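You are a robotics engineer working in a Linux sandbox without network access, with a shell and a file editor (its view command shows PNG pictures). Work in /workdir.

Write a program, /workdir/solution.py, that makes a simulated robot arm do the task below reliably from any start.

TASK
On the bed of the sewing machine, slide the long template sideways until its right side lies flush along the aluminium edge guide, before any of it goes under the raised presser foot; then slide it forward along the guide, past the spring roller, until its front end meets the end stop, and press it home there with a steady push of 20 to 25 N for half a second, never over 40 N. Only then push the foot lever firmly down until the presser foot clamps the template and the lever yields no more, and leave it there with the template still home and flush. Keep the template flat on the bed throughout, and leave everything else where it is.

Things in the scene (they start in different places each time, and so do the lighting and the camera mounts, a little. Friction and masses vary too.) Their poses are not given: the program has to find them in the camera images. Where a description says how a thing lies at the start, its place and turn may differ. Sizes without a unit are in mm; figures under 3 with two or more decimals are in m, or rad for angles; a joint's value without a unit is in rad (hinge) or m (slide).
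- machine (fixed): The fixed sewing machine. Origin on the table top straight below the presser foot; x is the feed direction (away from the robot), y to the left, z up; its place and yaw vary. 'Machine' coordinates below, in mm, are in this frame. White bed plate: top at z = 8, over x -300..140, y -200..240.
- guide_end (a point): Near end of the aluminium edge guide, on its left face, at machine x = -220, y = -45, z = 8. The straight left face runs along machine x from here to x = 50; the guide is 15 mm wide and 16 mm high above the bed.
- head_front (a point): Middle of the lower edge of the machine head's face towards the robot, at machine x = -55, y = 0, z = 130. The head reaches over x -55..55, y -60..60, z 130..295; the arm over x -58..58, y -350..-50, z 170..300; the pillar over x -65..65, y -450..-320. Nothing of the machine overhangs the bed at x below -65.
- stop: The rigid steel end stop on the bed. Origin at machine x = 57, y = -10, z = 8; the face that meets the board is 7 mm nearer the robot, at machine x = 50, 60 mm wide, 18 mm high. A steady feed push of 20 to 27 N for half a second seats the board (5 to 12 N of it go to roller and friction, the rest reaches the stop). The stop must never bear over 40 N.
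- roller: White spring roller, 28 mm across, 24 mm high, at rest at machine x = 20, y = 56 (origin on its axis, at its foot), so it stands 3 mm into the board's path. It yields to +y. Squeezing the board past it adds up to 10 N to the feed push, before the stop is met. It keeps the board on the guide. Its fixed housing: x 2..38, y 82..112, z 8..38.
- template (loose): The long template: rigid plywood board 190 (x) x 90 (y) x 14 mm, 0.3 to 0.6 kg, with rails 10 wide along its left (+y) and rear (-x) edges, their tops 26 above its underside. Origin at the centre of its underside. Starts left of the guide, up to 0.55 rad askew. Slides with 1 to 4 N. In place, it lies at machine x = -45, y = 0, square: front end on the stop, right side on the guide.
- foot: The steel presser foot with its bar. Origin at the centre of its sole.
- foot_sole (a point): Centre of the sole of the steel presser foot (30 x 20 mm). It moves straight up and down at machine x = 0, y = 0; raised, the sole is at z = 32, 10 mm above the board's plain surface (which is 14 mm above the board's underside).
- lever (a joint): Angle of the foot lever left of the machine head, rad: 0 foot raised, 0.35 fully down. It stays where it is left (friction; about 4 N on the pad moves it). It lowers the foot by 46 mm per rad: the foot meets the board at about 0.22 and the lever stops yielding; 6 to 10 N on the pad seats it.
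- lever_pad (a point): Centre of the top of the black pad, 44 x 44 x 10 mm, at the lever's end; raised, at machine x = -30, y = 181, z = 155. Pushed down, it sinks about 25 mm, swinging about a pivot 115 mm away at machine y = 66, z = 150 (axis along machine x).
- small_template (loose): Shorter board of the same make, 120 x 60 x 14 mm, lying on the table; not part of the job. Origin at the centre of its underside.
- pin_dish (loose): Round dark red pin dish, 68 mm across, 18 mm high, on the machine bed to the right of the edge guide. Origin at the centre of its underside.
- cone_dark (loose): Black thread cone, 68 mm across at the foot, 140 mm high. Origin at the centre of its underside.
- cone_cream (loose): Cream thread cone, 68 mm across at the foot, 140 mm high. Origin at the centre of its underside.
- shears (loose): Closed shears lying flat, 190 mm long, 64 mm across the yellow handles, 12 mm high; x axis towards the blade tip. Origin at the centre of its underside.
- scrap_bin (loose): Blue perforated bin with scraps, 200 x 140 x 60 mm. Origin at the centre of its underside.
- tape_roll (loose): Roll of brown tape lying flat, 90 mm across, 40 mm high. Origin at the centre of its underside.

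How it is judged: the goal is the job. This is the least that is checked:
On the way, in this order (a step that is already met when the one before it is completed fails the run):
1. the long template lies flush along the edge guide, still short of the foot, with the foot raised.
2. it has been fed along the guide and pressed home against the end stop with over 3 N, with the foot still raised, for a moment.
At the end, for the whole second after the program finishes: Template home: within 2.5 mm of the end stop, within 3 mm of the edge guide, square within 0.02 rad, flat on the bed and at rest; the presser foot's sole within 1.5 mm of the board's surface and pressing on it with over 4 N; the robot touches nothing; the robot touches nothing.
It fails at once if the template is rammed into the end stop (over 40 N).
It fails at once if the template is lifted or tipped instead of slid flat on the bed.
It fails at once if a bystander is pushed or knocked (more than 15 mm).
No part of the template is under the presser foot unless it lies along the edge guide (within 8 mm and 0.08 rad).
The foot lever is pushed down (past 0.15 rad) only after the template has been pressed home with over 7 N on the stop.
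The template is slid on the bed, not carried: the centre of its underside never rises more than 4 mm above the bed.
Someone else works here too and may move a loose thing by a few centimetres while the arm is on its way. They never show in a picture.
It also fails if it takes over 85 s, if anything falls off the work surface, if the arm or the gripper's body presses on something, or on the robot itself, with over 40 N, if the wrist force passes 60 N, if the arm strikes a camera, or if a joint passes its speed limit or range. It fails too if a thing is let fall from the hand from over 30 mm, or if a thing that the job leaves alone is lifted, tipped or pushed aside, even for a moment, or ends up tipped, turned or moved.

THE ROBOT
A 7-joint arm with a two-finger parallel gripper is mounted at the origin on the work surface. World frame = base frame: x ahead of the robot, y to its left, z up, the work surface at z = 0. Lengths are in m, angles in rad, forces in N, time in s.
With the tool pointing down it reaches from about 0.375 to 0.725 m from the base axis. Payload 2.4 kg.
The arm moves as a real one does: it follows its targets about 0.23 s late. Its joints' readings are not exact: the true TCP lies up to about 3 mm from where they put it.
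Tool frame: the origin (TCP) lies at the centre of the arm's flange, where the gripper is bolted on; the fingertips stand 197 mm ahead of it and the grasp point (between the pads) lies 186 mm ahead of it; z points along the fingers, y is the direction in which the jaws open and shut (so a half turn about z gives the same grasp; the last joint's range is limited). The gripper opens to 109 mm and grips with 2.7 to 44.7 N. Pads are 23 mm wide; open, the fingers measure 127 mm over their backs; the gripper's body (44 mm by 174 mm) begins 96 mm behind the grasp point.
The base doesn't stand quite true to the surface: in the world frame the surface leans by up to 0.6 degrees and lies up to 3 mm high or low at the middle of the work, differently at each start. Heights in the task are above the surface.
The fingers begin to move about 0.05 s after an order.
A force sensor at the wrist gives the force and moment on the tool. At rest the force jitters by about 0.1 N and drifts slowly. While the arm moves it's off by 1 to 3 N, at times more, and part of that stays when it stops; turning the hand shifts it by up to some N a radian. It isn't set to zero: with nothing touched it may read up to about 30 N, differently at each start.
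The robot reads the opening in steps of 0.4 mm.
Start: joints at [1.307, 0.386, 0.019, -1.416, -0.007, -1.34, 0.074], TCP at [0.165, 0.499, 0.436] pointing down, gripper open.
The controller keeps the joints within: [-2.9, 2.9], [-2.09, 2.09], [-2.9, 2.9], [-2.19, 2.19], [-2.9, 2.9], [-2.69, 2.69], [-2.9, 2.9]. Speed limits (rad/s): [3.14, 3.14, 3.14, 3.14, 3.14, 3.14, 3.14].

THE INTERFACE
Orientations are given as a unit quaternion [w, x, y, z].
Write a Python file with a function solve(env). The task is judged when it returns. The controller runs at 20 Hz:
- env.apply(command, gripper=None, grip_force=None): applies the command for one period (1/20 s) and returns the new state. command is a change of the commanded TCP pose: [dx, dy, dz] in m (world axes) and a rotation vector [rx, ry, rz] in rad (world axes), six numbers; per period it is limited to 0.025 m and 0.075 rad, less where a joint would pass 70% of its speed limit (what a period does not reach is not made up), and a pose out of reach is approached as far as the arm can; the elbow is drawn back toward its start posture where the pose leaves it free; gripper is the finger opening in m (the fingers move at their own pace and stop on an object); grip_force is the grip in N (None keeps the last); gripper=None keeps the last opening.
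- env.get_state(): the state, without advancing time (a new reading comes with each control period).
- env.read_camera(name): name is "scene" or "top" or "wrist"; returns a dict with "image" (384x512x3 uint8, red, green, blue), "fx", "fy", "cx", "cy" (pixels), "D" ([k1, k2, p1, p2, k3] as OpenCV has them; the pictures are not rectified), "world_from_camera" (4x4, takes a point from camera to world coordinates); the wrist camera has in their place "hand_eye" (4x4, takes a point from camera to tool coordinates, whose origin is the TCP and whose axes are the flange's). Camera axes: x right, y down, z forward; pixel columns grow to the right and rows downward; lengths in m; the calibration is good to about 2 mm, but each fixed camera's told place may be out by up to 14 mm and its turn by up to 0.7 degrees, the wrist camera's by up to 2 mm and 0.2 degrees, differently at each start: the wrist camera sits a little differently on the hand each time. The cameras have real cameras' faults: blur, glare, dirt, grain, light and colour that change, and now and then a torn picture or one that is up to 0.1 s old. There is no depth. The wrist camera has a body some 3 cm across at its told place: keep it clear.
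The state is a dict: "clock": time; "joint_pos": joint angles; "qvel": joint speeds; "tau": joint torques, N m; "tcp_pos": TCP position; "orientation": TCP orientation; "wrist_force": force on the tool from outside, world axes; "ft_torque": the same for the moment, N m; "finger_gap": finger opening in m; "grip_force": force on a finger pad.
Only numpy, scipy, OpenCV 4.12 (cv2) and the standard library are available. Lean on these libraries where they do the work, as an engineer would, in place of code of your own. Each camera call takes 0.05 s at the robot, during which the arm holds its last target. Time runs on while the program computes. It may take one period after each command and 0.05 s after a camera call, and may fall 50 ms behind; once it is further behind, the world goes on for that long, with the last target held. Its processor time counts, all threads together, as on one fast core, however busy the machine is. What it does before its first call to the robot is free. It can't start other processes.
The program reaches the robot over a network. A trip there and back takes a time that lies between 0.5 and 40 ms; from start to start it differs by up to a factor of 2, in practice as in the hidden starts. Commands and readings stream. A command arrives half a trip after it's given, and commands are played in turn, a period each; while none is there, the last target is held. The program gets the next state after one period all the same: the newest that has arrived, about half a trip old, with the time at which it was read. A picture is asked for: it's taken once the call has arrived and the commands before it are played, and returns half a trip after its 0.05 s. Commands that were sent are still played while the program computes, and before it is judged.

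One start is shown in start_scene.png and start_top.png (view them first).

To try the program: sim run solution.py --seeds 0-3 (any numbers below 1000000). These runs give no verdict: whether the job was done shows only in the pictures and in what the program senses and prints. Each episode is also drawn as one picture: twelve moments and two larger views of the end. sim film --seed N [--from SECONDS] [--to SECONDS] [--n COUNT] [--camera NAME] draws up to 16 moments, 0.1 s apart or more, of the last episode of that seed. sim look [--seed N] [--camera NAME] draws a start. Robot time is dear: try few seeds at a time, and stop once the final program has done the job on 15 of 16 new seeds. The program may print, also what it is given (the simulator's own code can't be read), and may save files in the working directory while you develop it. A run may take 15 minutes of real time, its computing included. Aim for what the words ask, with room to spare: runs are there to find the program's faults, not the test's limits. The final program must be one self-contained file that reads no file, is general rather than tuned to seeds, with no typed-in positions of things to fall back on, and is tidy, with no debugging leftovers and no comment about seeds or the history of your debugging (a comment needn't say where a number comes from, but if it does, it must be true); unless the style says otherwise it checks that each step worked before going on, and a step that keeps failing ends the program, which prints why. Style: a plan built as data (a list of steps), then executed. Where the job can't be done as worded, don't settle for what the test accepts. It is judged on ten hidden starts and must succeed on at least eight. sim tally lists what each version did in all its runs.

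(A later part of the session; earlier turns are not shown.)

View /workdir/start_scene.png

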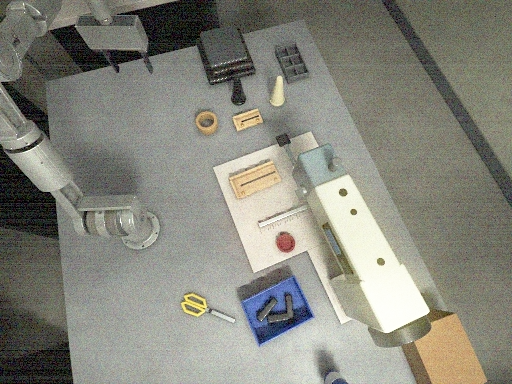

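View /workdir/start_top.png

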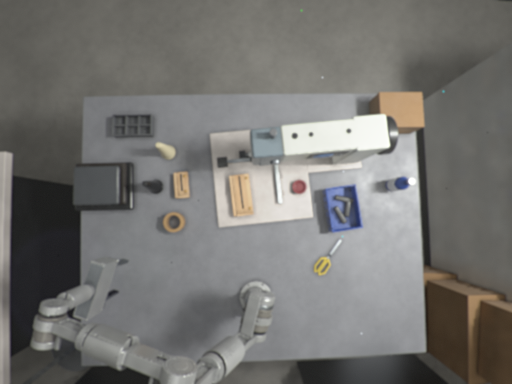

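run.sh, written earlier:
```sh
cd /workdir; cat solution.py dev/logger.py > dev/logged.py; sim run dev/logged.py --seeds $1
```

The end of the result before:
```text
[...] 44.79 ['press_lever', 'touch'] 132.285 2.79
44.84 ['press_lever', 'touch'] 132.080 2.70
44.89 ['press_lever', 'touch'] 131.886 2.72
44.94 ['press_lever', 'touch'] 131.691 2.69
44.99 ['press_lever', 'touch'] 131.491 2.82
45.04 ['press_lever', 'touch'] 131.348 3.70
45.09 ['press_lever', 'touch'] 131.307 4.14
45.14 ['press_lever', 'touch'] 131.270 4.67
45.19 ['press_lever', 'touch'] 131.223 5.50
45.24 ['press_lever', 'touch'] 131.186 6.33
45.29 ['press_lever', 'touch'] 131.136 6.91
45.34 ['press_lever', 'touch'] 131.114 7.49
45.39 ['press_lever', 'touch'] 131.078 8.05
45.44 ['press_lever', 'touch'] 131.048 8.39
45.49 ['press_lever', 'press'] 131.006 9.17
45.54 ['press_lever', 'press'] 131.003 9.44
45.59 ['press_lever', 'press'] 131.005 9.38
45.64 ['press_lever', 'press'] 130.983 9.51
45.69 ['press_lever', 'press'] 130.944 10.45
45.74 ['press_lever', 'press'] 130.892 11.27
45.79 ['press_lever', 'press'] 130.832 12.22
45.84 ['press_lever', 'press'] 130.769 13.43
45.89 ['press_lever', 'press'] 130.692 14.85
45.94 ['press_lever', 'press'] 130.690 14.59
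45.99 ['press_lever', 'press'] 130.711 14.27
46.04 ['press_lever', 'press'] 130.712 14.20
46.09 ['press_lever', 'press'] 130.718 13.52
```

```bash
cd /workdir; python3 - <<'E'
import pickle,glob,numpy as np
log,sh=pickle.load(open(sorted(glob.glob('/workdir/data/r_*'))[-1],'rb'))
for l in log:
    if 46<l['clock']<65.3:
        z=(np.linalg.inv(l['machine'])@l['tip'])[2,3]*1e3;f=(l['wrist_force']-l['zero'])[2]
        if z<131.7: print('%.2f %.3f %.2f'%(l['clock'],z,f))
E
```

```text
46.04 130.712 14.20
46.09 130.718 13.52
46.14 130.727 13.37
46.19 130.742 13.00
46.24 130.749 12.98
46.29 130.738 12.81
46.34 130.737 12.74
46.39 130.743 12.70
46.44 130.770 11.05
46.49 130.839 9.04
46.54 130.890 7.07
46.59 130.930 6.37
46.64 130.994 5.57
46.69 131.057 4.61
46.74 131.113 4.06
46.79 131.157 3.39
46.84 131.193 2.61
46.89 131.221 2.25
46.94 131.216 1.53
46.99 131.069 1.09
47.04 130.893 0.43
47.09 130.913 -0.28
47.14 131.054 -0.18
47.19 131.182 -0.20
47.24 131.284 -0.22
47.29 131.374 -0.22
47.34 131.418 -0.41
47.39 131.456 -0.36
47.44 131.470 -0.36
47.49 131.489 -0.44
47.54 131.484 -0.52
47.59 131.495 -0.22
47.64 131.495 -0.11
47.69 131.497 -0.28
47.74 131.508 0.01
47.79 131.499 -0.22
47.84 131.503 -0.09
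47.89 131.501 -0.15
47.94 131.512 0.08
47.99 131.505 -0.16
48.04 131.514 -0.00
48.09 131.515 -0.16
48.14 131.517 0.10
48.19 131.511 -0.08
48.24 131.534 -0.09
48.29 131.536 -0.12
48.34 131.538 -0.17
48.39 131.535 -0.27
48.44 131.539 -0.29
48.49 131.553 -0.20
48.54 131.553 -0.30
48.59 131.542 -0.24
48.64 131.492 -0.15
48.69 131.364 -0.13
48.74 131.293 0.11
48.79 131.268 0.30
48.84 131.240 0.66
48.89 131.223 0.93
48.94 131.198 1.09
48.99 131.189 1.16
49.04 131.166 1.56
49.09 131.151 1.83
49.14 131.134 2.38
49.19 131.120 2.58
49.24 131.109 2.93
49.29 131.090 3.28
49.34 131.086 3.62
49.39 131.060 3.83
49.44 131.056 4.18
49.49 131.040 4.69
49.54 131.031 5.07
49.59 131.017 5.18
49.64 131.007 5.53
49.69 131.002 5.68
49.74 130.992 5.96
49.79 130.984 6.05
49.84 130.980 6.24
49.89 130.976 6.49
49.94 130.969 6.48
49.99 130.972 6.62
50.04 130.958 6.79
50.09 130.953 7.01
50.14 130.955 7.14
50.19 130.947 7.20
50.24 130.933 7.72
50.29 130.931 7.59
50.34 130.922 7.80
50.39 130.913 7.85
50.44 130.906 8.01
50.49 130.891 8.20
50.54 130.885 8.38
50.59 130.878 8.48
50.64 130.865 8.50
50.69 130.856 8.66
50.74 130.854 8.90
50.79 130.841 8.92
50.84 130.835 9.20
50.89 130.827 9.33
50.94 130.822 9.54
50.99 130.807 9.50
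51.04 130.799 9.84
51.09 130.788 9.83
51.14 130.778 10.20
51.19 130.780 10.29
51.24 130.767 10.40
51.29 130.767 10.21
51.34 130.776 10.23
51.39 130.771 10.05
51.44 130.781 9.70
51.49 130.788 9.37
51.54 130.830 7.56
51.59 130.859 6.70
51.64 130.887 5.26
51.69 130.948 4.15
51.74 131.004 2.88
51.79 131.066 2.14
51.84 131.103 2.00
51.89 131.121 1.62
51.94 131.145 1.46
51.99 131.189 1.14
52.04 131.225 0.72
52.09 131.257 0.42
52.14 131.287 0.06
52.19 131.323 0.02
52.24 131.370 0.03
52.29 131.423 -0.16
52.34 131.510 -0.28
52.39 131.590 -0.41
52.44 131.666 -0.08
61.49 131.642 0.07
61.54 131.549 0.03
61.59 131.472 0.25
61.64 131.401 0.14
61.69 131.347 -0.03
61.74 131.289 -0.04
61.79 131.250 -0.10
61.84 131.215 -0.13
61.89 131.183 0.01
61.94 131.161 0.08
61.99 131.133 0.53
62.04 131.121 0.57
62.09 131.105 0.46
62.14 131.092 0.77
62.19 131.076 0.97
62.24 131.063 1.12
62.29 131.056 1.10
62.34 131.042 1.47
62.39 131.026 1.51
62.44 131.021 1.94
62.49 131.006 2.03
62.54 130.998 2.14
62.59 130.985 2.50
62.64 130.968 3.05
62.69 130.934 3.65
62.74 130.900 4.35
62.79 130.880 5.04
62.84 130.853 5.81
62.89 130.855 5.80
62.94 130.848 5.87
62.99 130.845 6.11
63.04 130.835 6.09
63.09 130.846 6.20
63.14 130.835 6.30
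63.19 130.834 6.45
63.24 130.829 6.53
63.29 130.828 6.52
63.34 130.829 6.58
63.39 130.815 6.82
63.44 130.815 7.08
63.49 130.815 7.05
63.54 130.796 7.33
63.59 130.786 7.54
63.64 130.768 7.66
63.69 130.770 7.99
63.74 130.754 7.97
63.79 130.747 8.29
63.84 130.740 8.16
63.89 130.736 8.44
63.94 130.727 8.43
63.99 130.725 8.54
64.04 130.707 8.71
64.09 130.702 8.73
64.14 130.700 9.13
64.19 130.678 9.07
64.24 130.683 9.26
64.29 130.673 9.43
64.34 130.663 9.52
64.39 130.648 9.77
64.44 130.644 10.00
64.49 130.643 10.02
64.54 130.618 10.16
64.59 130.627 10.23
64.64 130.628 10.07
64.69 130.632 10.14
64.74 130.636 9.95
64.79 130.632 9.57
64.84 130.640 9.56
64.89 130.681 7.82
64.94 130.812 4.20
64.99 131.118 0.40
65.04 131.668 -0.22
```

```bash
cd /workdir; cat solution.py; awk 'length>120' solution.py
```

```bash
cd /workdir; bash dev/run.sh 10-13
```

```text
"""Slide the long template to the edge guide, feed it home and clamp it with the presser foot.

The fixed cameras place the machine roughly; the wrist camera then measures machine and template
by fitting edge models. Every contact is found by force. The job itself is PLAN, at the end.
"""
from collections import Counter, deque
from dataclasses import dataclass, replace

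import cv2
import numpy as np
from scipy.ndimage import gaussian_filter1d, map_coordinates
from scipy.optimize import least_squares
from scipy.spatial.transform import Rotation

MM = 1e-3
PERIOD = 0.05

# Robot.
TIP = 197 * MM                  # flange to fingertips
PAD_HALF_WIDTH = 11.5 * MM
STRADDLE = 36 * MM              # jaw opening for passing down over the rail
TIP_TO_WRIST = 338 * MM         # fingertips to the wrist's pitch joint
MIN_WRIST_RADIUS = 385 * MM     # the elbow's range keeps the wrist this far out at bed height
LAG = 0.23                      # s by which the arm trails its target
STIFFNESS = np.array([1.5, 1.5, 9.0]) / MM      # N/m at the fingertips: level, level, upright
FORCE_GAIN = 2.0                # 1/s
PRESS_SPEED = 12 * MM           # top speed under force control, per second

# Machine frame.
BED_Z = 8 * MM
HOME_X = -45 * MM               # template centre when home
STAGING_X = -138 * MM           # template centre when first flush, well short of the foot
OPEN_BED_X = -20 * MM           # beyond this, foot and head get in the camera's way
GRIP_LIMIT_X = -178 * MM        # an upright hand beyond this brings its camera too near the head
LEVER_PAD = np.array([-30, 181, 155]) * MM

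# Template frame.
HALF_LENGTH = 95 * MM
BOARD_TOP = 14 * MM
RAIL_TOP = 26 * MM
RAIL_WIDTH = 10 * MM
RAIL_Y = 40 * MM                # middle of the left rail

# Forces, N. A push is given as (least, aim, most).
BUMP_FORCE = 20.0
BEARING_FORCE = 4.0             # keeps the gripped template down on the bed
GUIDE_PUSH = (8.5, 10.0, 15.0)
HOME_PUSH = (21.5, 23.0, 24.0)
HOME_BAND = (20.0, 25.0)        # what the job asks for
LEVER_PUSH = (8.0, 10.0, 18.0)


class StepFailed(Exception):
    """A step did not achieve what it is there for."""


def require(condition, reason):
    if not condition:
        raise StepFailed(reason)


# ------------------------------------------------------------------------------------ geometry

def pose(rotation, position):
    T = np.eye(4)
    T[:3, :3], T[:3, 3] = rotation.as_matrix(), position
    return T


def frame(x=0.0, y=0.0, z=0.0, yaw=0.0):
    return pose(Rotation.from_euler("z", yaw), (x, y, z))


def hand(x, y, z, lean=0.0):
    """Fingertip pose, fingers down and camera towards +x; lean sets the flange back along -x."""
    return pose(Rotation.from_euler("xy", (np.pi, -lean)), (x, y, z))


def rotation_of(T):
    return Rotation.from_matrix(T[:3, :3])


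def yaw_of(T):
    return np.arctan2(T[1, 0], T[0, 0])


def shifted(T, offset):
    return frame(*offset) @ T


def transform(T, points):
    return np.asarray(points) @ T[:3, :3].T + T[:3, 3]


def flange_pose(state):
    return pose(Rotation.from_quat(state["orientation"], scalar_first=True), state["tcp_pos"])


def box_corners(xs, ys, zs):
    return np.array([(x, y, z) for x in xs for y in ys for z in zs])


# -------------------------------------------------------------------------------------- vision

@dataclass(frozen=True)
class Edge:
    """A level model edge (mm); `channel` is higher on the left of the line from start to end.

    If `foot` is given, a side face hangs down to that height on the low side. Where the camera
    sees that face, its lower edge is the outline.
    """
    start: tuple
    end: tuple
    z: float
    channel: str = "light"
    foot: float = None

    def samples(self, spacing):
        """Points along the edge, its direction and its normal towards the high side."""
        a, b = np.array([*self.start, self.z]) * MM, np.array([*self.end, self.z]) * MM
        length = np.linalg.norm(b - a)
        count = max(6, int(length / spacing))
        tangent = (b - a) / length
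        points = a + np.outer((np.arange(count) + 0.5) / count, b - a)
        return points, tangent, np.array([-tangent[1], tangent[0], 0])


def dark_rectangle(x0, x1, y0, y1, z, inset):
    return [Edge((x0, y0 + inset), (x0, y1 - inset), z), Edge((x0 + inset, y1), (x1 - inset, y1), z),
            Edge((x1, y1 - inset), (x1, y0 + inset), z), Edge((x1 - inset, y0), (x0 + inset, y0), z)]


BED_EDGES = [Edge((-300, 235), (-300, -195), 8), Edge((-295, -200), (-90, -200), 8),
             Edge((-70, 240), (-295, 240), 8)]
PAD_EDGES = dark_rectangle(-52, -8, 159, 203, 155, inset=4)
OUTLINE_EDGES = [Edge((-83, -45), (90, -45), 14, "wood", 0), Edge((95, -41), (95, 31), 14, "wood", 0),
                 Edge((90, 45), (-90, 45), 26, "wood", 0), Edge((-95, 40), (-95, -40), 26, "wood", 0)]
RAIL_EDGES = [Edge((-80, 35), (90, 35), 26), Edge((-85, -40), (-85, 30), 26)]
SLOT_EDGES = dark_rectangle(-62.5, 87.5, -4, 4, 14, inset=2)    # the dark slot, sized from pictures


class View:
    """An undistorted picture (the median of several) with its camera pose and a validity mask."""

    def __init__(self, shots, state):
        shot = shots[-1]
        image = np.median([s["image"] for s in shots], axis=0).astype(np.float32)
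        self.K = np.array([[shot["fx"], 0, shot["cx"]], [0, shot["fy"], shot["cy"]], [0, 0, 1]])
        maps = cv2.initUndistortRectifyMap(self.K, np.asarray(shot["D"]), None, self.K,
                                           image.shape[1::-1], cv2.CV_32FC1)
        red, green, blue = cv2.split(cv2.remap(image + 8, *maps, cv2.INTER_LINEAR,
                                               borderMode=cv2.BORDER_REPLICATE))
        self.channels = {"light": red + green + blue, "wood": red / blue}
        self.valid = cv2.remap(np.ones(image.shape[:2], np.float32), *maps, cv2.INTER_NEAREST)
        self.valid = cv2.erode(self.valid, np.ones((7, 7), np.uint8), borderValue=0)
        if "hand_eye" in shot:
            self.pose = flange_pose(state) @ shot["hand_eye"]
            half = state["finger_gap"] / MM / 2
            palm = box_corners((-17, 17), (-half - 45, half + 45), (80, 100))
            fingers = [box_corners((-14, 14), (side * (half - 2), side * (half + 12)), (90, 200))
                       for side in (1, -1)]
            for part in [palm] + fingers:
                self.mask(transform(flange_pose(state), part * MM))
        else:
            self.pose = np.asarray(shot["world_from_camera"])

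    def mask(self, points):
        """Leave out the part of the picture that the hull of some world points covers."""
        cv2.fillConvexPoly(self.valid, cv2.convexHull(self.project(points).astype(np.int32)), 0)

    def project(self, points):
        p = transform(np.linalg.inv(self.pose), points) @ self.K.T
        return p[..., :2] / p[..., 2:]

    def rectify(self, image, plane, cell, size):
        """Resample an image on the xy plane of a frame: columns along x, rows along y."""
        H = self.K @ (np.linalg.inv(self.pose) @ plane)[:3, [0, 1, 3]] @ np.diag([cell, cell, 1])
        return cv2.warpPerspective(image, H, size, flags=cv2.INTER_LINEAR | cv2.WARP_INVERSE_MAP,
                                   borderValue=1)


def search(view, edges, base, xs, ys, yaws, cell):
    """Try a model at every place and yaw in the xy plane of `base`; return the best pose and score."""
    samples = [(edge, *edge.samples(5 * cell)) for edge in edges]
    margin = int(max(np.linalg.norm(s[1][:, :2], axis=1).max() for s in samples) / cell) + 2
    nx, ny = int((xs[1] - xs[0]) / cell) + 1, int((ys[1] - ys[0]) / cell) + 1
    size = (nx + 2 * margin, ny + 2 * margin)
    gradients = {}
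    for z, channel in {(edge.z, edge.channel) for edge in edges}:
        plane = base @ frame(xs[0] - margin * cell, ys[0] - margin * cell, z * MM)
        image = cv2.GaussianBlur(np.log(view.rectify(view.channels[channel], plane, cell, size)), None, 1.0)
        gx, gy = cv2.Sobel(image, -1, 1, 0, scale=1 / 8), cv2.Sobel(image, -1, 0, 1, scale=1 / 8)
        visible = 1 - view.rectify(1 - view.valid, plane, cell, size)
        weight = visible / (np.hypot(gx, gy) + 0.02)
        gradients[z, channel] = gx * weight, gy * weight, visible
    best_score, best_pose = -np.inf, None
    for yaw in yaws:
        turn = frame(yaw=yaw)[:2, :3]
        score = np.zeros((ny, nx), np.float32)
        for edge, points, _, normal in samples:
            (gx, gy, visible), n = gradients[edge.z, edge.channel], turn @ normal
            rise = cv2.addWeighted(gx, n[0], gy, n[1], 0) - 0.3 * visible   # a missing edge counts against
            for i, j in np.rint(points @ turn.T / cell).astype(int) + margin:
                score += rise[j:j + ny, i:i + nx]
        _, top, _, (i, j) = cv2.minMaxLoc(score)
        if top > best_score:
            best_score, best_pose = top, base @ frame(xs[0] + i * cell, ys[0] + j * cell, 0, yaw)
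    return best_pose, best_score / sum(len(s[1]) for s in samples)


def match(view, edges, T, reach):
    """Find each edge within `reach` pixels of its projection: model points and normals, pixels and normals."""
    offsets = np.arange(-reach - 3, reach + 3.1, 0.5)
    eye = transform(np.linalg.inv(T), view.pose[:3, 3])
    rows = []
    for edge in edges:
        points, tangent, normal = edge.samples(5 * MM)
        if edge.foot is not None and (eye - points[0]) @ normal < 0:
            points[:, 2] = edge.foot * MM
        pixels = view.project(transform(T, points))
        along = view.project(transform(T, points + tangent * MM)) - pixels
        along /= np.linalg.norm(along, axis=1, keepdims=True)
        across = along[:, ::-1] * (1, -1)
        grid = (pixels[:, None, None] + offsets[:, None, None] * across[:, None, None]
                + np.array([[-1.5], [0], [1.5]]) * along[:, None, None])
        at = [grid[..., 1], grid[..., 0]]
        visible = map_coordinates(view.valid, at, order=0).min(axis=(1, 2)) > 0
        profile = map_coordinates(view.channels[edge.channel], at, order=1, mode="nearest").mean(axis=2)
        profile /= profile.mean(axis=1, keepdims=True)
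        slope = gaussian_filter1d(profile, 2, order=1, axis=1)
        peak = slope[:, 6:-6].argmax(axis=1) + 6
        low, top, high = (slope[np.arange(len(peak)), peak + d] for d in (-1, 0, 1))
        shift = offsets[peak] + 0.25 * (high - low) / np.maximum(2 * top - low - high, 1e-6)
        found = visible & (top > 0.006) & (top >= low) & (top >= high)
        normals = np.broadcast_to(normal, points.shape)
        rows.append(np.c_[points, normals, pixels + shift[:, None] * across, across][found])
    return np.split(np.vstack(rows), [3, 6, 8], axis=1)


def refine(view, edges, T, spread, reaches):
    """Fit a pose to the edges; `spread` is its prior (x, y, z, rx, ry, rz).

    Also returns how many fitting points fix the model's x, and how many its y.
    """
    def placed(p):
        return T @ pose(Rotation.from_rotvec((p * spread)[3:]), (p * spread)[:3])

    def errors(p):
        return ((view.project(transform(placed(p), points)) - pixels) * across).sum(axis=1)

    p = np.zeros(6)
    for reach in reaches:
        points, normals, pixels, across = match(view, edges, placed(p), reach)
        p = least_squares(lambda q: np.r_[errors(q), q], p, loss="soft_l1", f_scale=0.5).x
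    return placed(p), np.abs(normals[np.abs(errors(p)) < 1.0, :2]).sum(axis=0)


def measure_machine(view, rough):
    """The machine's pose in the world, from the edges of its bed."""
    near, _ = search(view, BED_EDGES, rough, (-0.05, 0.05), (-0.05, 0.05), np.arange(-0.07, 0.071, 0.01), 2 * MM)
    fitted, support = refine(view, BED_EDGES, near, (0.02, 0.02, 0.004, 0.003, 0.003, 0.05), (6, 3, 2))
    require(support.min() >= 25, f"the bed's edges are unclear ({support} points)")
    return fitted


def measure_template(view, machine):
    """The template's pose in the machine frame: found by its outline, pinned down by slot and rails."""
    view.mask(transform(machine, box_corners((OPEN_BED_X, 0.1), (-0.2, 0.3), (BED_Z + BOARD_TOP,))))
    planar = (0.01, 0.01, 1e-5, 1e-5, 1e-5, 0.1)
    sharp = RAIL_EDGES + SLOT_EDGES
    lower_outline = [replace(edge, z=edge.foot) for edge in OUTLINE_EDGES]
    T, _ = search(view, sharp + OUTLINE_EDGES + lower_outline, machine @ frame(z=BED_Z), (-0.27, -0.02),
                  (-0.02, 0.24), np.arange(-0.88, 0.89, 0.04), 2.5 * MM)
    T, _ = refine(view, sharp + OUTLINE_EDGES, T, planar, (6, 3))
    T, support = refine(view, sharp, T, planar, (3, 2))
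    require(support[0] >= 5 and support[1] >= 20, f"the template is unclear ({support} points)")
    return np.linalg.inv(machine) @ T


# -------------------------------------------------------------------------------------- motion

UP = np.array([0.0, 0.0, 1.0])


class Arm:
    """Fingertip-frame motions, with force guards, on top of the incremental interface."""

    def __init__(self, env):
        self.env = env
        self.state = env.get_state()
        self.target = self.tip
        self.zero = np.array(self.state["wrist_force"])

    @property
    def tip(self):
        return flange_pose(self.state) @ frame(z=TIP)

    @property
    def force(self):
        return self.state["wrist_force"] - self.zero

    def push(self, direction):
        """The force with which the fingers push along a direction."""
        return -self.force @ direction

    def command(self, target, **gripper):
        old, new = self.target @ frame(z=-TIP), target @ frame(z=-TIP)
        turn = (rotation_of(new) * rotation_of(old).inv()).as_rotvec()
        self.state = self.env.apply(np.r_[new[:3, 3] - old[:3, 3], turn], **gripper)
        self.target = target

    def nudge(self, offset):
        self.command(shifted(self.target, offset))

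    def wait(self, seconds):
        for _ in range(round(seconds / PERIOD)):
            self.command(self.target)

    def jaws(self, opening, force, seconds=0.0):
        self.command(self.target, gripper=opening, grip_force=force)
        self.wait(seconds)

    def tare(self):
        """Zero the force; call at rest and clear of everything."""
        readings = []
        for _ in range(5):
            self.command(self.target)
            readings.append(self.state["wrist_force"])
        self.zero = np.mean(readings, axis=0)

    @property
    def lead(self):
        """From the fingertips to their target: lag when moving, spring deflection when pushing."""
        return self.target[:3, 3] - self.tip[:3, 3]

    def comply(self, push):
        """One period's move towards pushing with a force (world axes)."""
        return FORCE_GAIN * PERIOD * (push + self.force) / STIFFNESS

    def glide(self, goal, speed, limit=BUMP_FORCE, settle=0.45, bearing=None):
        """A smooth straight move at a mean speed, stopped if the force exceeds the limit.

        With `bearing`, the height gives way so that the fingers bear down with that force.
        """
        start, sag = self.target, np.zeros(3)
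        shift = goal[:3, 3] - start[:3, 3]
        turn = (rotation_of(goal) * rotation_of(start).inv()).as_rotvec()
        seconds = max(np.linalg.norm(shift) / speed, np.linalg.norm(turn) / min(8 * speed, 0.7), 0.3)
        phases = np.linspace(0, 1, int(seconds / PERIOD) + 1)[1:]
        for phase in np.r_[phases, np.ones(round(settle / PERIOD))]:
            u = phase * phase * (3 - 2 * phase)
            if bearing:
                sag += self.comply(-UP * bearing) * UP
            self.command(pose(Rotation.from_rotvec(u * turn) * rotation_of(start), start[:3, 3] + u * shift + sag))
            load = np.linalg.norm(self.force)
            if load > limit:
                self.nudge(-self.lead)
                raise StepFailed(f"met {load:.0f} N on the way")

    def travel(self, goal, speed=0.2):
        """A move through free space that ends at rest, on the goal, with the force zeroed."""
        self.glide(goal, speed)
        self.tare()
        self.target = self.tip
        miss = np.linalg.norm(self.tip[:3, 3] - goal[:3, 3])
        require(miss < 8 * MM, f"ended {miss / MM:.0f} mm from the goal")

    def touch(self, direction, speed, force, distance):
        """Advance until the push reaches a force, then take back the command's lead."""
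        for _ in range(int((distance / speed + LAG) / PERIOD)):
            self.nudge(direction * speed * PERIOD)
            if self.push(direction) > force:
                self.nudge(-direction * speed * LAG)
                return
        raise StepFailed(f"no contact within {distance / MM:.0f} mm")

    def press(self, direction, band, seconds, distance, aside=np.zeros(3)):
        """Regulate a push until it has stayed in its band, and nothing has yielded, for a time.

        The force across the direction is regulated to `aside`. A leaning hand dips as it springs
        back about the wrist, so the target rises in step with the deflection.
        Returns the readings of that time.
        """
        least, aim, most = band
        start, lead = self.tip[:3, 3], self.lead
        window = deque(maxlen=round(seconds / PERIOD) + 1)
        for _ in range(round((seconds + 8.0) / PERIOD)):
            step = self.comply(direction * aim + aside)
            step -= direction * max(0.0, step @ direction - PRESS_SPEED * PERIOD)
            rise, lead = (self.lead - lead)[:2] @ self.target[:2, 2], self.lead
            self.nudge(step + rise * UP)
            window.append((self.push(direction), (self.tip[:3, 3] - start) @ direction))
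            pushes, travel = np.transpose(window)
            require(travel[-1] < distance, f"still yields after {distance / MM:.0f} mm")
            if len(window) == window.maxlen and least < pushes.min() and pushes.max() < most \
                    and np.ptp(travel) < 0.4 * MM:
                return pushes
        raise StepFailed(f"the push does not settle at {aim} N")

    def back_off(self, offset, settle=0.0):
        """Unwind the deflection without dragging upwards, then move by an offset."""
        relaxed = shifted(self.target, -self.lead - 0.3 * MM * UP)
        self.glide(relaxed, 0.025, np.inf, 0.0)
        self.glide(shifted(relaxed, offset), 0.04, np.inf, settle)

    def look(self, camera):
        shots = [self.env.read_camera(camera) for _ in range(3)]
        self.state = self.env.get_state()
        return View(shots, self.state)


# ----------------------------------------------------------------------------------------- job

VIEWPOINTS = [hand(-0.255, 0.0, 0.24, lean=0.28), hand(-0.235, -0.035, 0.20, lean=0.28)]


class Job:
    """The actions of the plan, and what they have found out so far."""

    def __init__(self, env):
        self.arm = Arm(env)
        self.machine = None         # machine frame in the world, levelled
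        self.template = None        # template in the machine frame
        self.flush_y = None         # the template's y as measured when seated on the guide
        self.way_out = None         # the move that frees the fingers from their present contact

    def axis(self, index):
        return self.machine[:3, index]

    def tip_on_machine(self):
        return transform(np.linalg.inv(self.machine), self.arm.tip[:3, 3])

    def spare_reach(self, x, y):
        """How much nearer the base the wrist could come, from above a point of the machine."""
        return np.hypot(*transform(self.machine, (x, y, 0))[:2]) - MIN_WRIST_RADIUS

    def find_machine(self):
        found = [search(self.arm.look(camera), BED_EDGES + PAD_EDGES, np.eye(4), (0.4, 0.95), (-0.4, 0.4),
                        np.arange(-0.7, 0.71, 0.025), 5 * MM) for camera in ("top", "scene")]
        self.machine, score = max(found, key=lambda result: result[1])
        require(score > 0.25, f"machine not seen (score {score:.2f})")

    def survey(self, viewpoint):
        """From above the bed, measure machine and template in the same picture."""
        self.arm.jaws(0.0, 30.0)
        self.arm.travel(self.machine @ viewpoint)
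        view = self.arm.look("wrist")
        fitted = measure_machine(view, self.machine)
        self.template = measure_template(view, fitted)
        centre = np.array([STAGING_X, 0.0, BED_Z])
        self.machine = frame(*transform(fitted, centre), yaw_of(fitted)) @ frame(*-centre)
        print(f"  template at x {self.template[0, 3] / MM:.1f} mm, y {self.template[1, 3] / MM:.1f} mm, "
              f"yaw {yaw_of(self.template):.3f} rad")

    def inspect(self, check):
        """Survey and check; look once more from elsewhere before believing bad news, in case of glare."""
        for viewpoint in VIEWPOINTS:
            try:
                self.survey(viewpoint)
                return check(self)
            except StepFailed:
                if viewpoint is VIEWPOINTS[-1]:
                    raise

    def grip_pose(self, height):
        """Over the left rail: behind its middle, but no further back than the arm can reach."""
        along = GRIP_LIMIT_X - STAGING_X
        x, y, _ = transform(self.template, (along, RAIL_Y, 0))
        along += max(0.0, -self.spare_reach(x, y))
        return self.machine @ self.template @ hand(along, RAIL_Y, height)

    def check_grippable(self):
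        x, y, _ = transform(np.linalg.inv(self.machine), self.grip_pose(0)[:3, 3])
        require(x < GRIP_LIMIT_X + 12 * MM or y > 100 * MM, "the template is too near the head to be gripped")

    def hover_over_rail(self):
        """Line up above the left rail, following the template if it has been moved."""
        for _ in range(3):
            self.check_grippable()
            self.arm.travel(self.grip_pose(RAIL_TOP + 35 * MM))
            self.template = measure_template(self.arm.look("wrist"), self.machine)
            if np.linalg.norm((self.grip_pose(0) - self.arm.tip)[:2, 3]) < 8 * MM:
                return
        raise StepFailed("the template keeps moving")

    def grip_rail(self):
        """Straddle the rail, feel for the board with the inner finger and grip just above it."""
        arm = self.arm
        arm.jaws(STRADDLE, 30.0, 0.15)
        self.way_out = np.zeros(3)
        arm.glide(self.grip_pose(RAIL_TOP + 6 * MM), 0.05, 8.0, 0.0)
        arm.glide(self.grip_pose(BOARD_TOP + 6 * MM), 0.018, 6.0, 0.0)
        arm.touch(-UP, 6 * MM, 2.5, 14 * MM)
        error = self.tip_on_machine()[2] - BED_Z - BOARD_TOP
        require(abs(error) < 7 * MM, f"touched {error / MM:.0f} mm off the board's surface")
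        self.machine = shifted(self.machine, error * UP)
        arm.glide(self.grip_pose(BOARD_TOP + 3 * MM), 0.02, settle=0.6)
        arm.tare()
        arm.jaws(0.0, 30.0, 0.45)
        gap = arm.state["finger_gap"]
        require(abs(gap - RAIL_WIDTH) < 2.5 * MM, f"jaws closed to {gap / MM:.1f} mm, not on the rail")
        self.template = measure_template(arm.look("wrist"), self.machine)

    def slide_to_guide(self):
        """Turn the template square while sliding it up to the guide, then seat it with a soft grip."""
        arm, right = self.arm, -self.axis(1)
        along, _, height = transform(np.linalg.inv(self.template), self.tip_on_machine())
        beside_guide = hand(min(STAGING_X + along, GRIP_LIMIT_X), RAIL_Y + 5 * MM, BED_Z + height)
        arm.glide(self.machine @ beside_guide, 0.04, settle=0.1, bearing=BEARING_FORCE)
        arm.jaws(0.0, 12.0)
        arm.press(right, GUIDE_PUSH, 0.3, 16 * MM, aside=-BEARING_FORCE * UP)

    def withdraw(self):
        """Take the load off, let go, back out of the contact and rise."""
        arm = self.arm
        if self.way_out is None:
            return
        arm.back_off(self.way_out)
        if arm.state["finger_gap"] > 3 * MM:
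            arm.jaws(STRADDLE, 30.0, 0.25)
        arm.glide(shifted(arm.target, 50 * MM * UP), 0.12, np.inf, 0.0)
        self.way_out = None

    def check_flush(self):
        y, yaw = self.template[1, 3], yaw_of(self.template)
        require(abs(y) < 3 * MM and abs(yaw) < 0.015, f"not flush: {y / MM:.1f} mm, {yaw:.3f} rad")
        self.flush_y = y

    def pusher_pose(self, centre_x, y, height=0.0):
        """Closed fingers low on the rear edge, leaning back to keep the camera off the machine head."""
        x = centre_x - HALF_LENGTH - PAD_HALF_WIDTH
        lean = min(0.2, np.arcsin(self.spare_reach(x, y) / TIP_TO_WRIST))
        return self.machine @ hand(x, y, BED_Z + 8 * MM + height, lean)

    def feed(self):
        """Push the template along the guide and past the roller, to just short of the stop.

        Pushing left of the middle turns the front into the guide; edging right holds the rear on it.
        """
        arm, behind = self.arm, self.template[0, 3] - 14 * MM
        arm.travel(self.pusher_pose(behind, 8 * MM, 35 * MM))
        moved = measure_template(arm.look("wrist"), self.machine) - self.template
        require(np.linalg.norm(moved[:2, 3]) < 6 * MM and abs(moved[1, 0]) < 0.03, "the template has been moved")
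        self.way_out = -5 * MM * self.axis(0)
        arm.glide(self.pusher_pose(behind, 8 * MM), 0.04, 8.0, 0.1)
        arm.glide(self.pusher_pose(max(behind, HOME_X - 50 * MM), 7 * MM), 0.035, settle=0.0)
        arm.glide(self.pusher_pose(max(behind, HOME_X - 8 * MM), 6 * MM), 0.025, 25.0, 0.3)

    def press_home(self):
        """Zero the force clear of the board, press home, and check the zero again afterwards."""
        arm, forward = self.arm, self.axis(0)
        arm.back_off(-4 * MM * forward, settle=0.6)
        arm.tare()
        aside = -1.5 * self.axis(1) - 2.5 * UP      # a little into the guide and down on the bed
        pushes = arm.press(forward, HOME_PUSH, 0.8, 30 * MM, aside)
        short = HOME_X - HALF_LENGTH - PAD_HALF_WIDTH - self.tip_on_machine()[0]
        arm.back_off(-6 * MM * forward, settle=0.8)
        zero = arm.zero
        arm.tare()
        drift = (arm.zero - zero) @ forward
        print(f"  pressed home with {pushes.min():.1f} to {pushes.max():.1f} N, zero drift {drift:.1f} N")
        require(abs(short) < 8 * MM, f"stopped {short / MM:.0f} mm short of home")
        require(HOME_BAND[0] < pushes.mean() + drift < HOME_BAND[1], "the force zero drifted during the push")

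    def check_home(self):
        short, gap, yaw = HOME_X - self.template[0, 3], self.template[1, 3] - self.flush_y, yaw_of(self.template)
        require(abs(short) < 2.5 * MM and abs(gap) < 2 * MM and abs(yaw) < 0.018,
                f"not home: {short / MM:.1f} mm short, {gap / MM:.1f} mm off the guide, {yaw:.3f} rad askew")

    def press_lever(self):
        """Push the pad down until the lever yields no more."""
        arm = self.arm
        arm.travel(self.machine @ hand(*(LEVER_PAD + (-0.06, 0, 0.06))))
        arm.travel(self.machine @ hand(*(LEVER_PAD + 8 * MM * UP)), 0.1)
        self.way_out = 10 * MM * UP
        arm.glide(self.machine @ hand(*(LEVER_PAD - 15 * MM * UP)), 0.012, settle=0.0)
        arm.touch(-UP, 4 * MM, LEVER_PUSH[0], 22 * MM)
        pushes = arm.press(-UP, LEVER_PUSH, 0.6, 10 * MM)
        sunk = LEVER_PAD[2] - self.tip_on_machine()[2]
        print(f"  lever pad sank {sunk / MM:.1f} mm under {pushes.mean():.1f} N")
        require(19 * MM < sunk < 33 * MM, f"the lever stopped after {sunk / MM:.0f} mm")


@dataclass(frozen=True)
class Step:
    """Actions, which check their own contacts, or a check made on a fresh survey.

    When a step fails the hand withdraws and the plan resumes `rewind` steps earlier.
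    """
    name: str
    actions: tuple = ()
    check: object = None
    rewind: int = 0
    attempts: int = 3


PLAN = [
    Step("find the machine", (Job.find_machine,)),
    Step("find the template", check=Job.check_grippable, rewind=1),
    Step("slide it to the guide", (Job.hover_over_rail, Job.grip_rail, Job.slide_to_guide, Job.withdraw), rewind=1),
    Step("confirm that it is flush", check=Job.check_flush, rewind=1),
    Step("feed it and press it home", (Job.feed, Job.press_home, Job.withdraw), rewind=1),
    Step("confirm that it is home", check=Job.check_home, rewind=2, attempts=2),
    Step("clamp it", (Job.press_lever, Job.withdraw), attempts=2),
    Step("confirm that it is still home", check=Job.check_home, attempts=1),
]


def solve(env):
    cv2.setNumThreads(1)
    job, failures, index = Job(env), Counter(), 0
    while index < len(PLAN):
        step = PLAN[index]
        print(f"{job.arm.state['clock']:4.1f} s  {step.name}")
        try:
            for action in step.actions:
                action(job)
            if step.check:
                job.inspect(step.check)
            index += 1
        except StepFailed as reason:
            print(f"  failed: {reason}")
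            job.withdraw()
            failures[index] += 1
            if failures[index] >= step.attempts:
                print(f"Stopped: could not {step.name} ({reason}).")
                return
            index -= step.rewind
    print(f"Done after {job.arm.state['clock']:.1f} s.")
```

```text
seed 10: ran (48.99 s, 0.92 s of it while the program computed)
  peaks (forces smoothed over 0.04 s; joint_speed as a share of its limit): {'wrist_N': 27.96, 'joint_speed': 0.32}
  printed:
     0.0 s  find the machine
     0.6 s  find the template
      template at x -152.2 mm, y 93.7 mm, yaw 0.375 rad
     4.4 s  slide it to the guide
    16.4 s  confirm that it is flush
      template at x -137.5 mm, y -1.0 mm, yaw -0.001 rad
    18.3 s  feed it and press it home
      pressed home with 21.6 to 22.3 N, zero drift 0.1 N
    33.5 s  confirm that it is home
      template at x -45.3 mm, y -1.1 mm, yaw -0.001 rad
    35.4 s  clamp it
      lever pad sank 24.1 mm under 12.2 N
    45.0 s  confirm that it is still home
      template at x -45.3 mm, y -1.1 mm, yaw -0.003 rad
    Done after 47.5 s.
    /workdir/data/r_1799224866240.pkl
seed 11: ran (50.31 s, 0.89 s of it while the program computed)
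  peaks (forces smoothed over 0.04 s; joint_speed as a share of its limit): {'wrist_N': 27.49, 'joint_speed': 0.31}
  printed:
     0.0 s  find the machine
     0.6 s  find the template
      template at x -164.3 mm, y 97.5 mm, yaw -0.034 rad
     4.7 s  slide it to the guide
    17.8 s  confirm that it is flush
      template at x -136.7 mm, y 0.6 mm, yaw 0.000 rad
    19.7 s  feed it and press it home
      pressed home with 21.8 to 22.2 N, zero drift -0.1 N
    35.0 s  confirm that it is home
      template at x -45.2 mm, y 0.6 mm, yaw 0.001 rad
    37.0 s  clamp it
      lever pad sank 22.6 mm under 9.2 N
    46.4 s  confirm that it is still home
      template at x -45.1 mm, y 0.7 mm, yaw 0.001 rad
    Done after 48.8 s.
    /workdir/data/r_1799224870092.pkl
seed 12: ran (50.76 s, 0.85 s of it while the program computed)
  peaks (forces smoothed over 0.04 s; joint_speed as a share of its limit): {'wrist_N': 26.34, 'joint_speed': 0.28}
  printed:
     0.0 s  find the machine
     0.6 s  find the template
      template at x -155.3 mm, y 101.4 mm, yaw 0.308 rad
     4.7 s  slide it to the guide
    17.5 s  confirm that it is flush
      template at x -138.7 mm, y 0.3 mm, yaw 0.000 rad
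    19.4 s  feed it and press it home
      pressed home with 21.5 to 22.3 N, zero drift -0.0 N
    34.7 s  confirm that it is home
      template at x -45.7 mm, y 0.5 mm, yaw 0.002 rad
    36.6 s  clamp it
      lever pad sank 25.7 mm under 9.4 N
    46.8 s  confirm that it is still home
      template at x -45.6 mm, y 0.4 mm, yaw 0.004 rad
    Done after 49.3 s.
    /workdir/data/r_1799224870598.pkl
seed 13: ran (51.38 s, 0.86 s of it while the program computed)
  peaks (forces smoothed over 0.04 s; joint_speed as a share of its limit): {'wrist_N': 27.99, 'joint_speed': 0.31}
  printed:
     0.0 s  find the machine
     0.6 s  find the template
      template at x -163.3 mm, y 123.0 mm, yaw -0.548 rad
     4.6 s  slide it to the guide
    18.3 s  confirm that it is flush
      template at x -137.5 mm, y -0.5 mm, yaw -0.001 rad
    20.2 s  feed it and press it home
      pressed home with 21.5 to 22.3 N, zero drift -0.1 N
    35.4 s  confirm that it is home
      template at x -45.7 mm, y -0.6 mm, yaw -0.001 rad
    37.3 s  clamp it
      lever pad sank 25.7 mm under 12.2 N
    47.4 s  confirm that it is still home
      template at x -45.6 mm, y -0.6 mm, yaw -0.002 rad
    Done after 49.9 s.
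    /workdir/data/r_1799224871198.pkl
seed 10 drawn, picture: /workdir/pics/film_13_10.png
seed 11 drawn, picture: /workdir/pics/film_13_11.png
seed 12 drawn, picture: /workdir/pics/film_13_12.png
seed 13 drawn, picture: /workdir/pics/film_13_13.png
4 run
```

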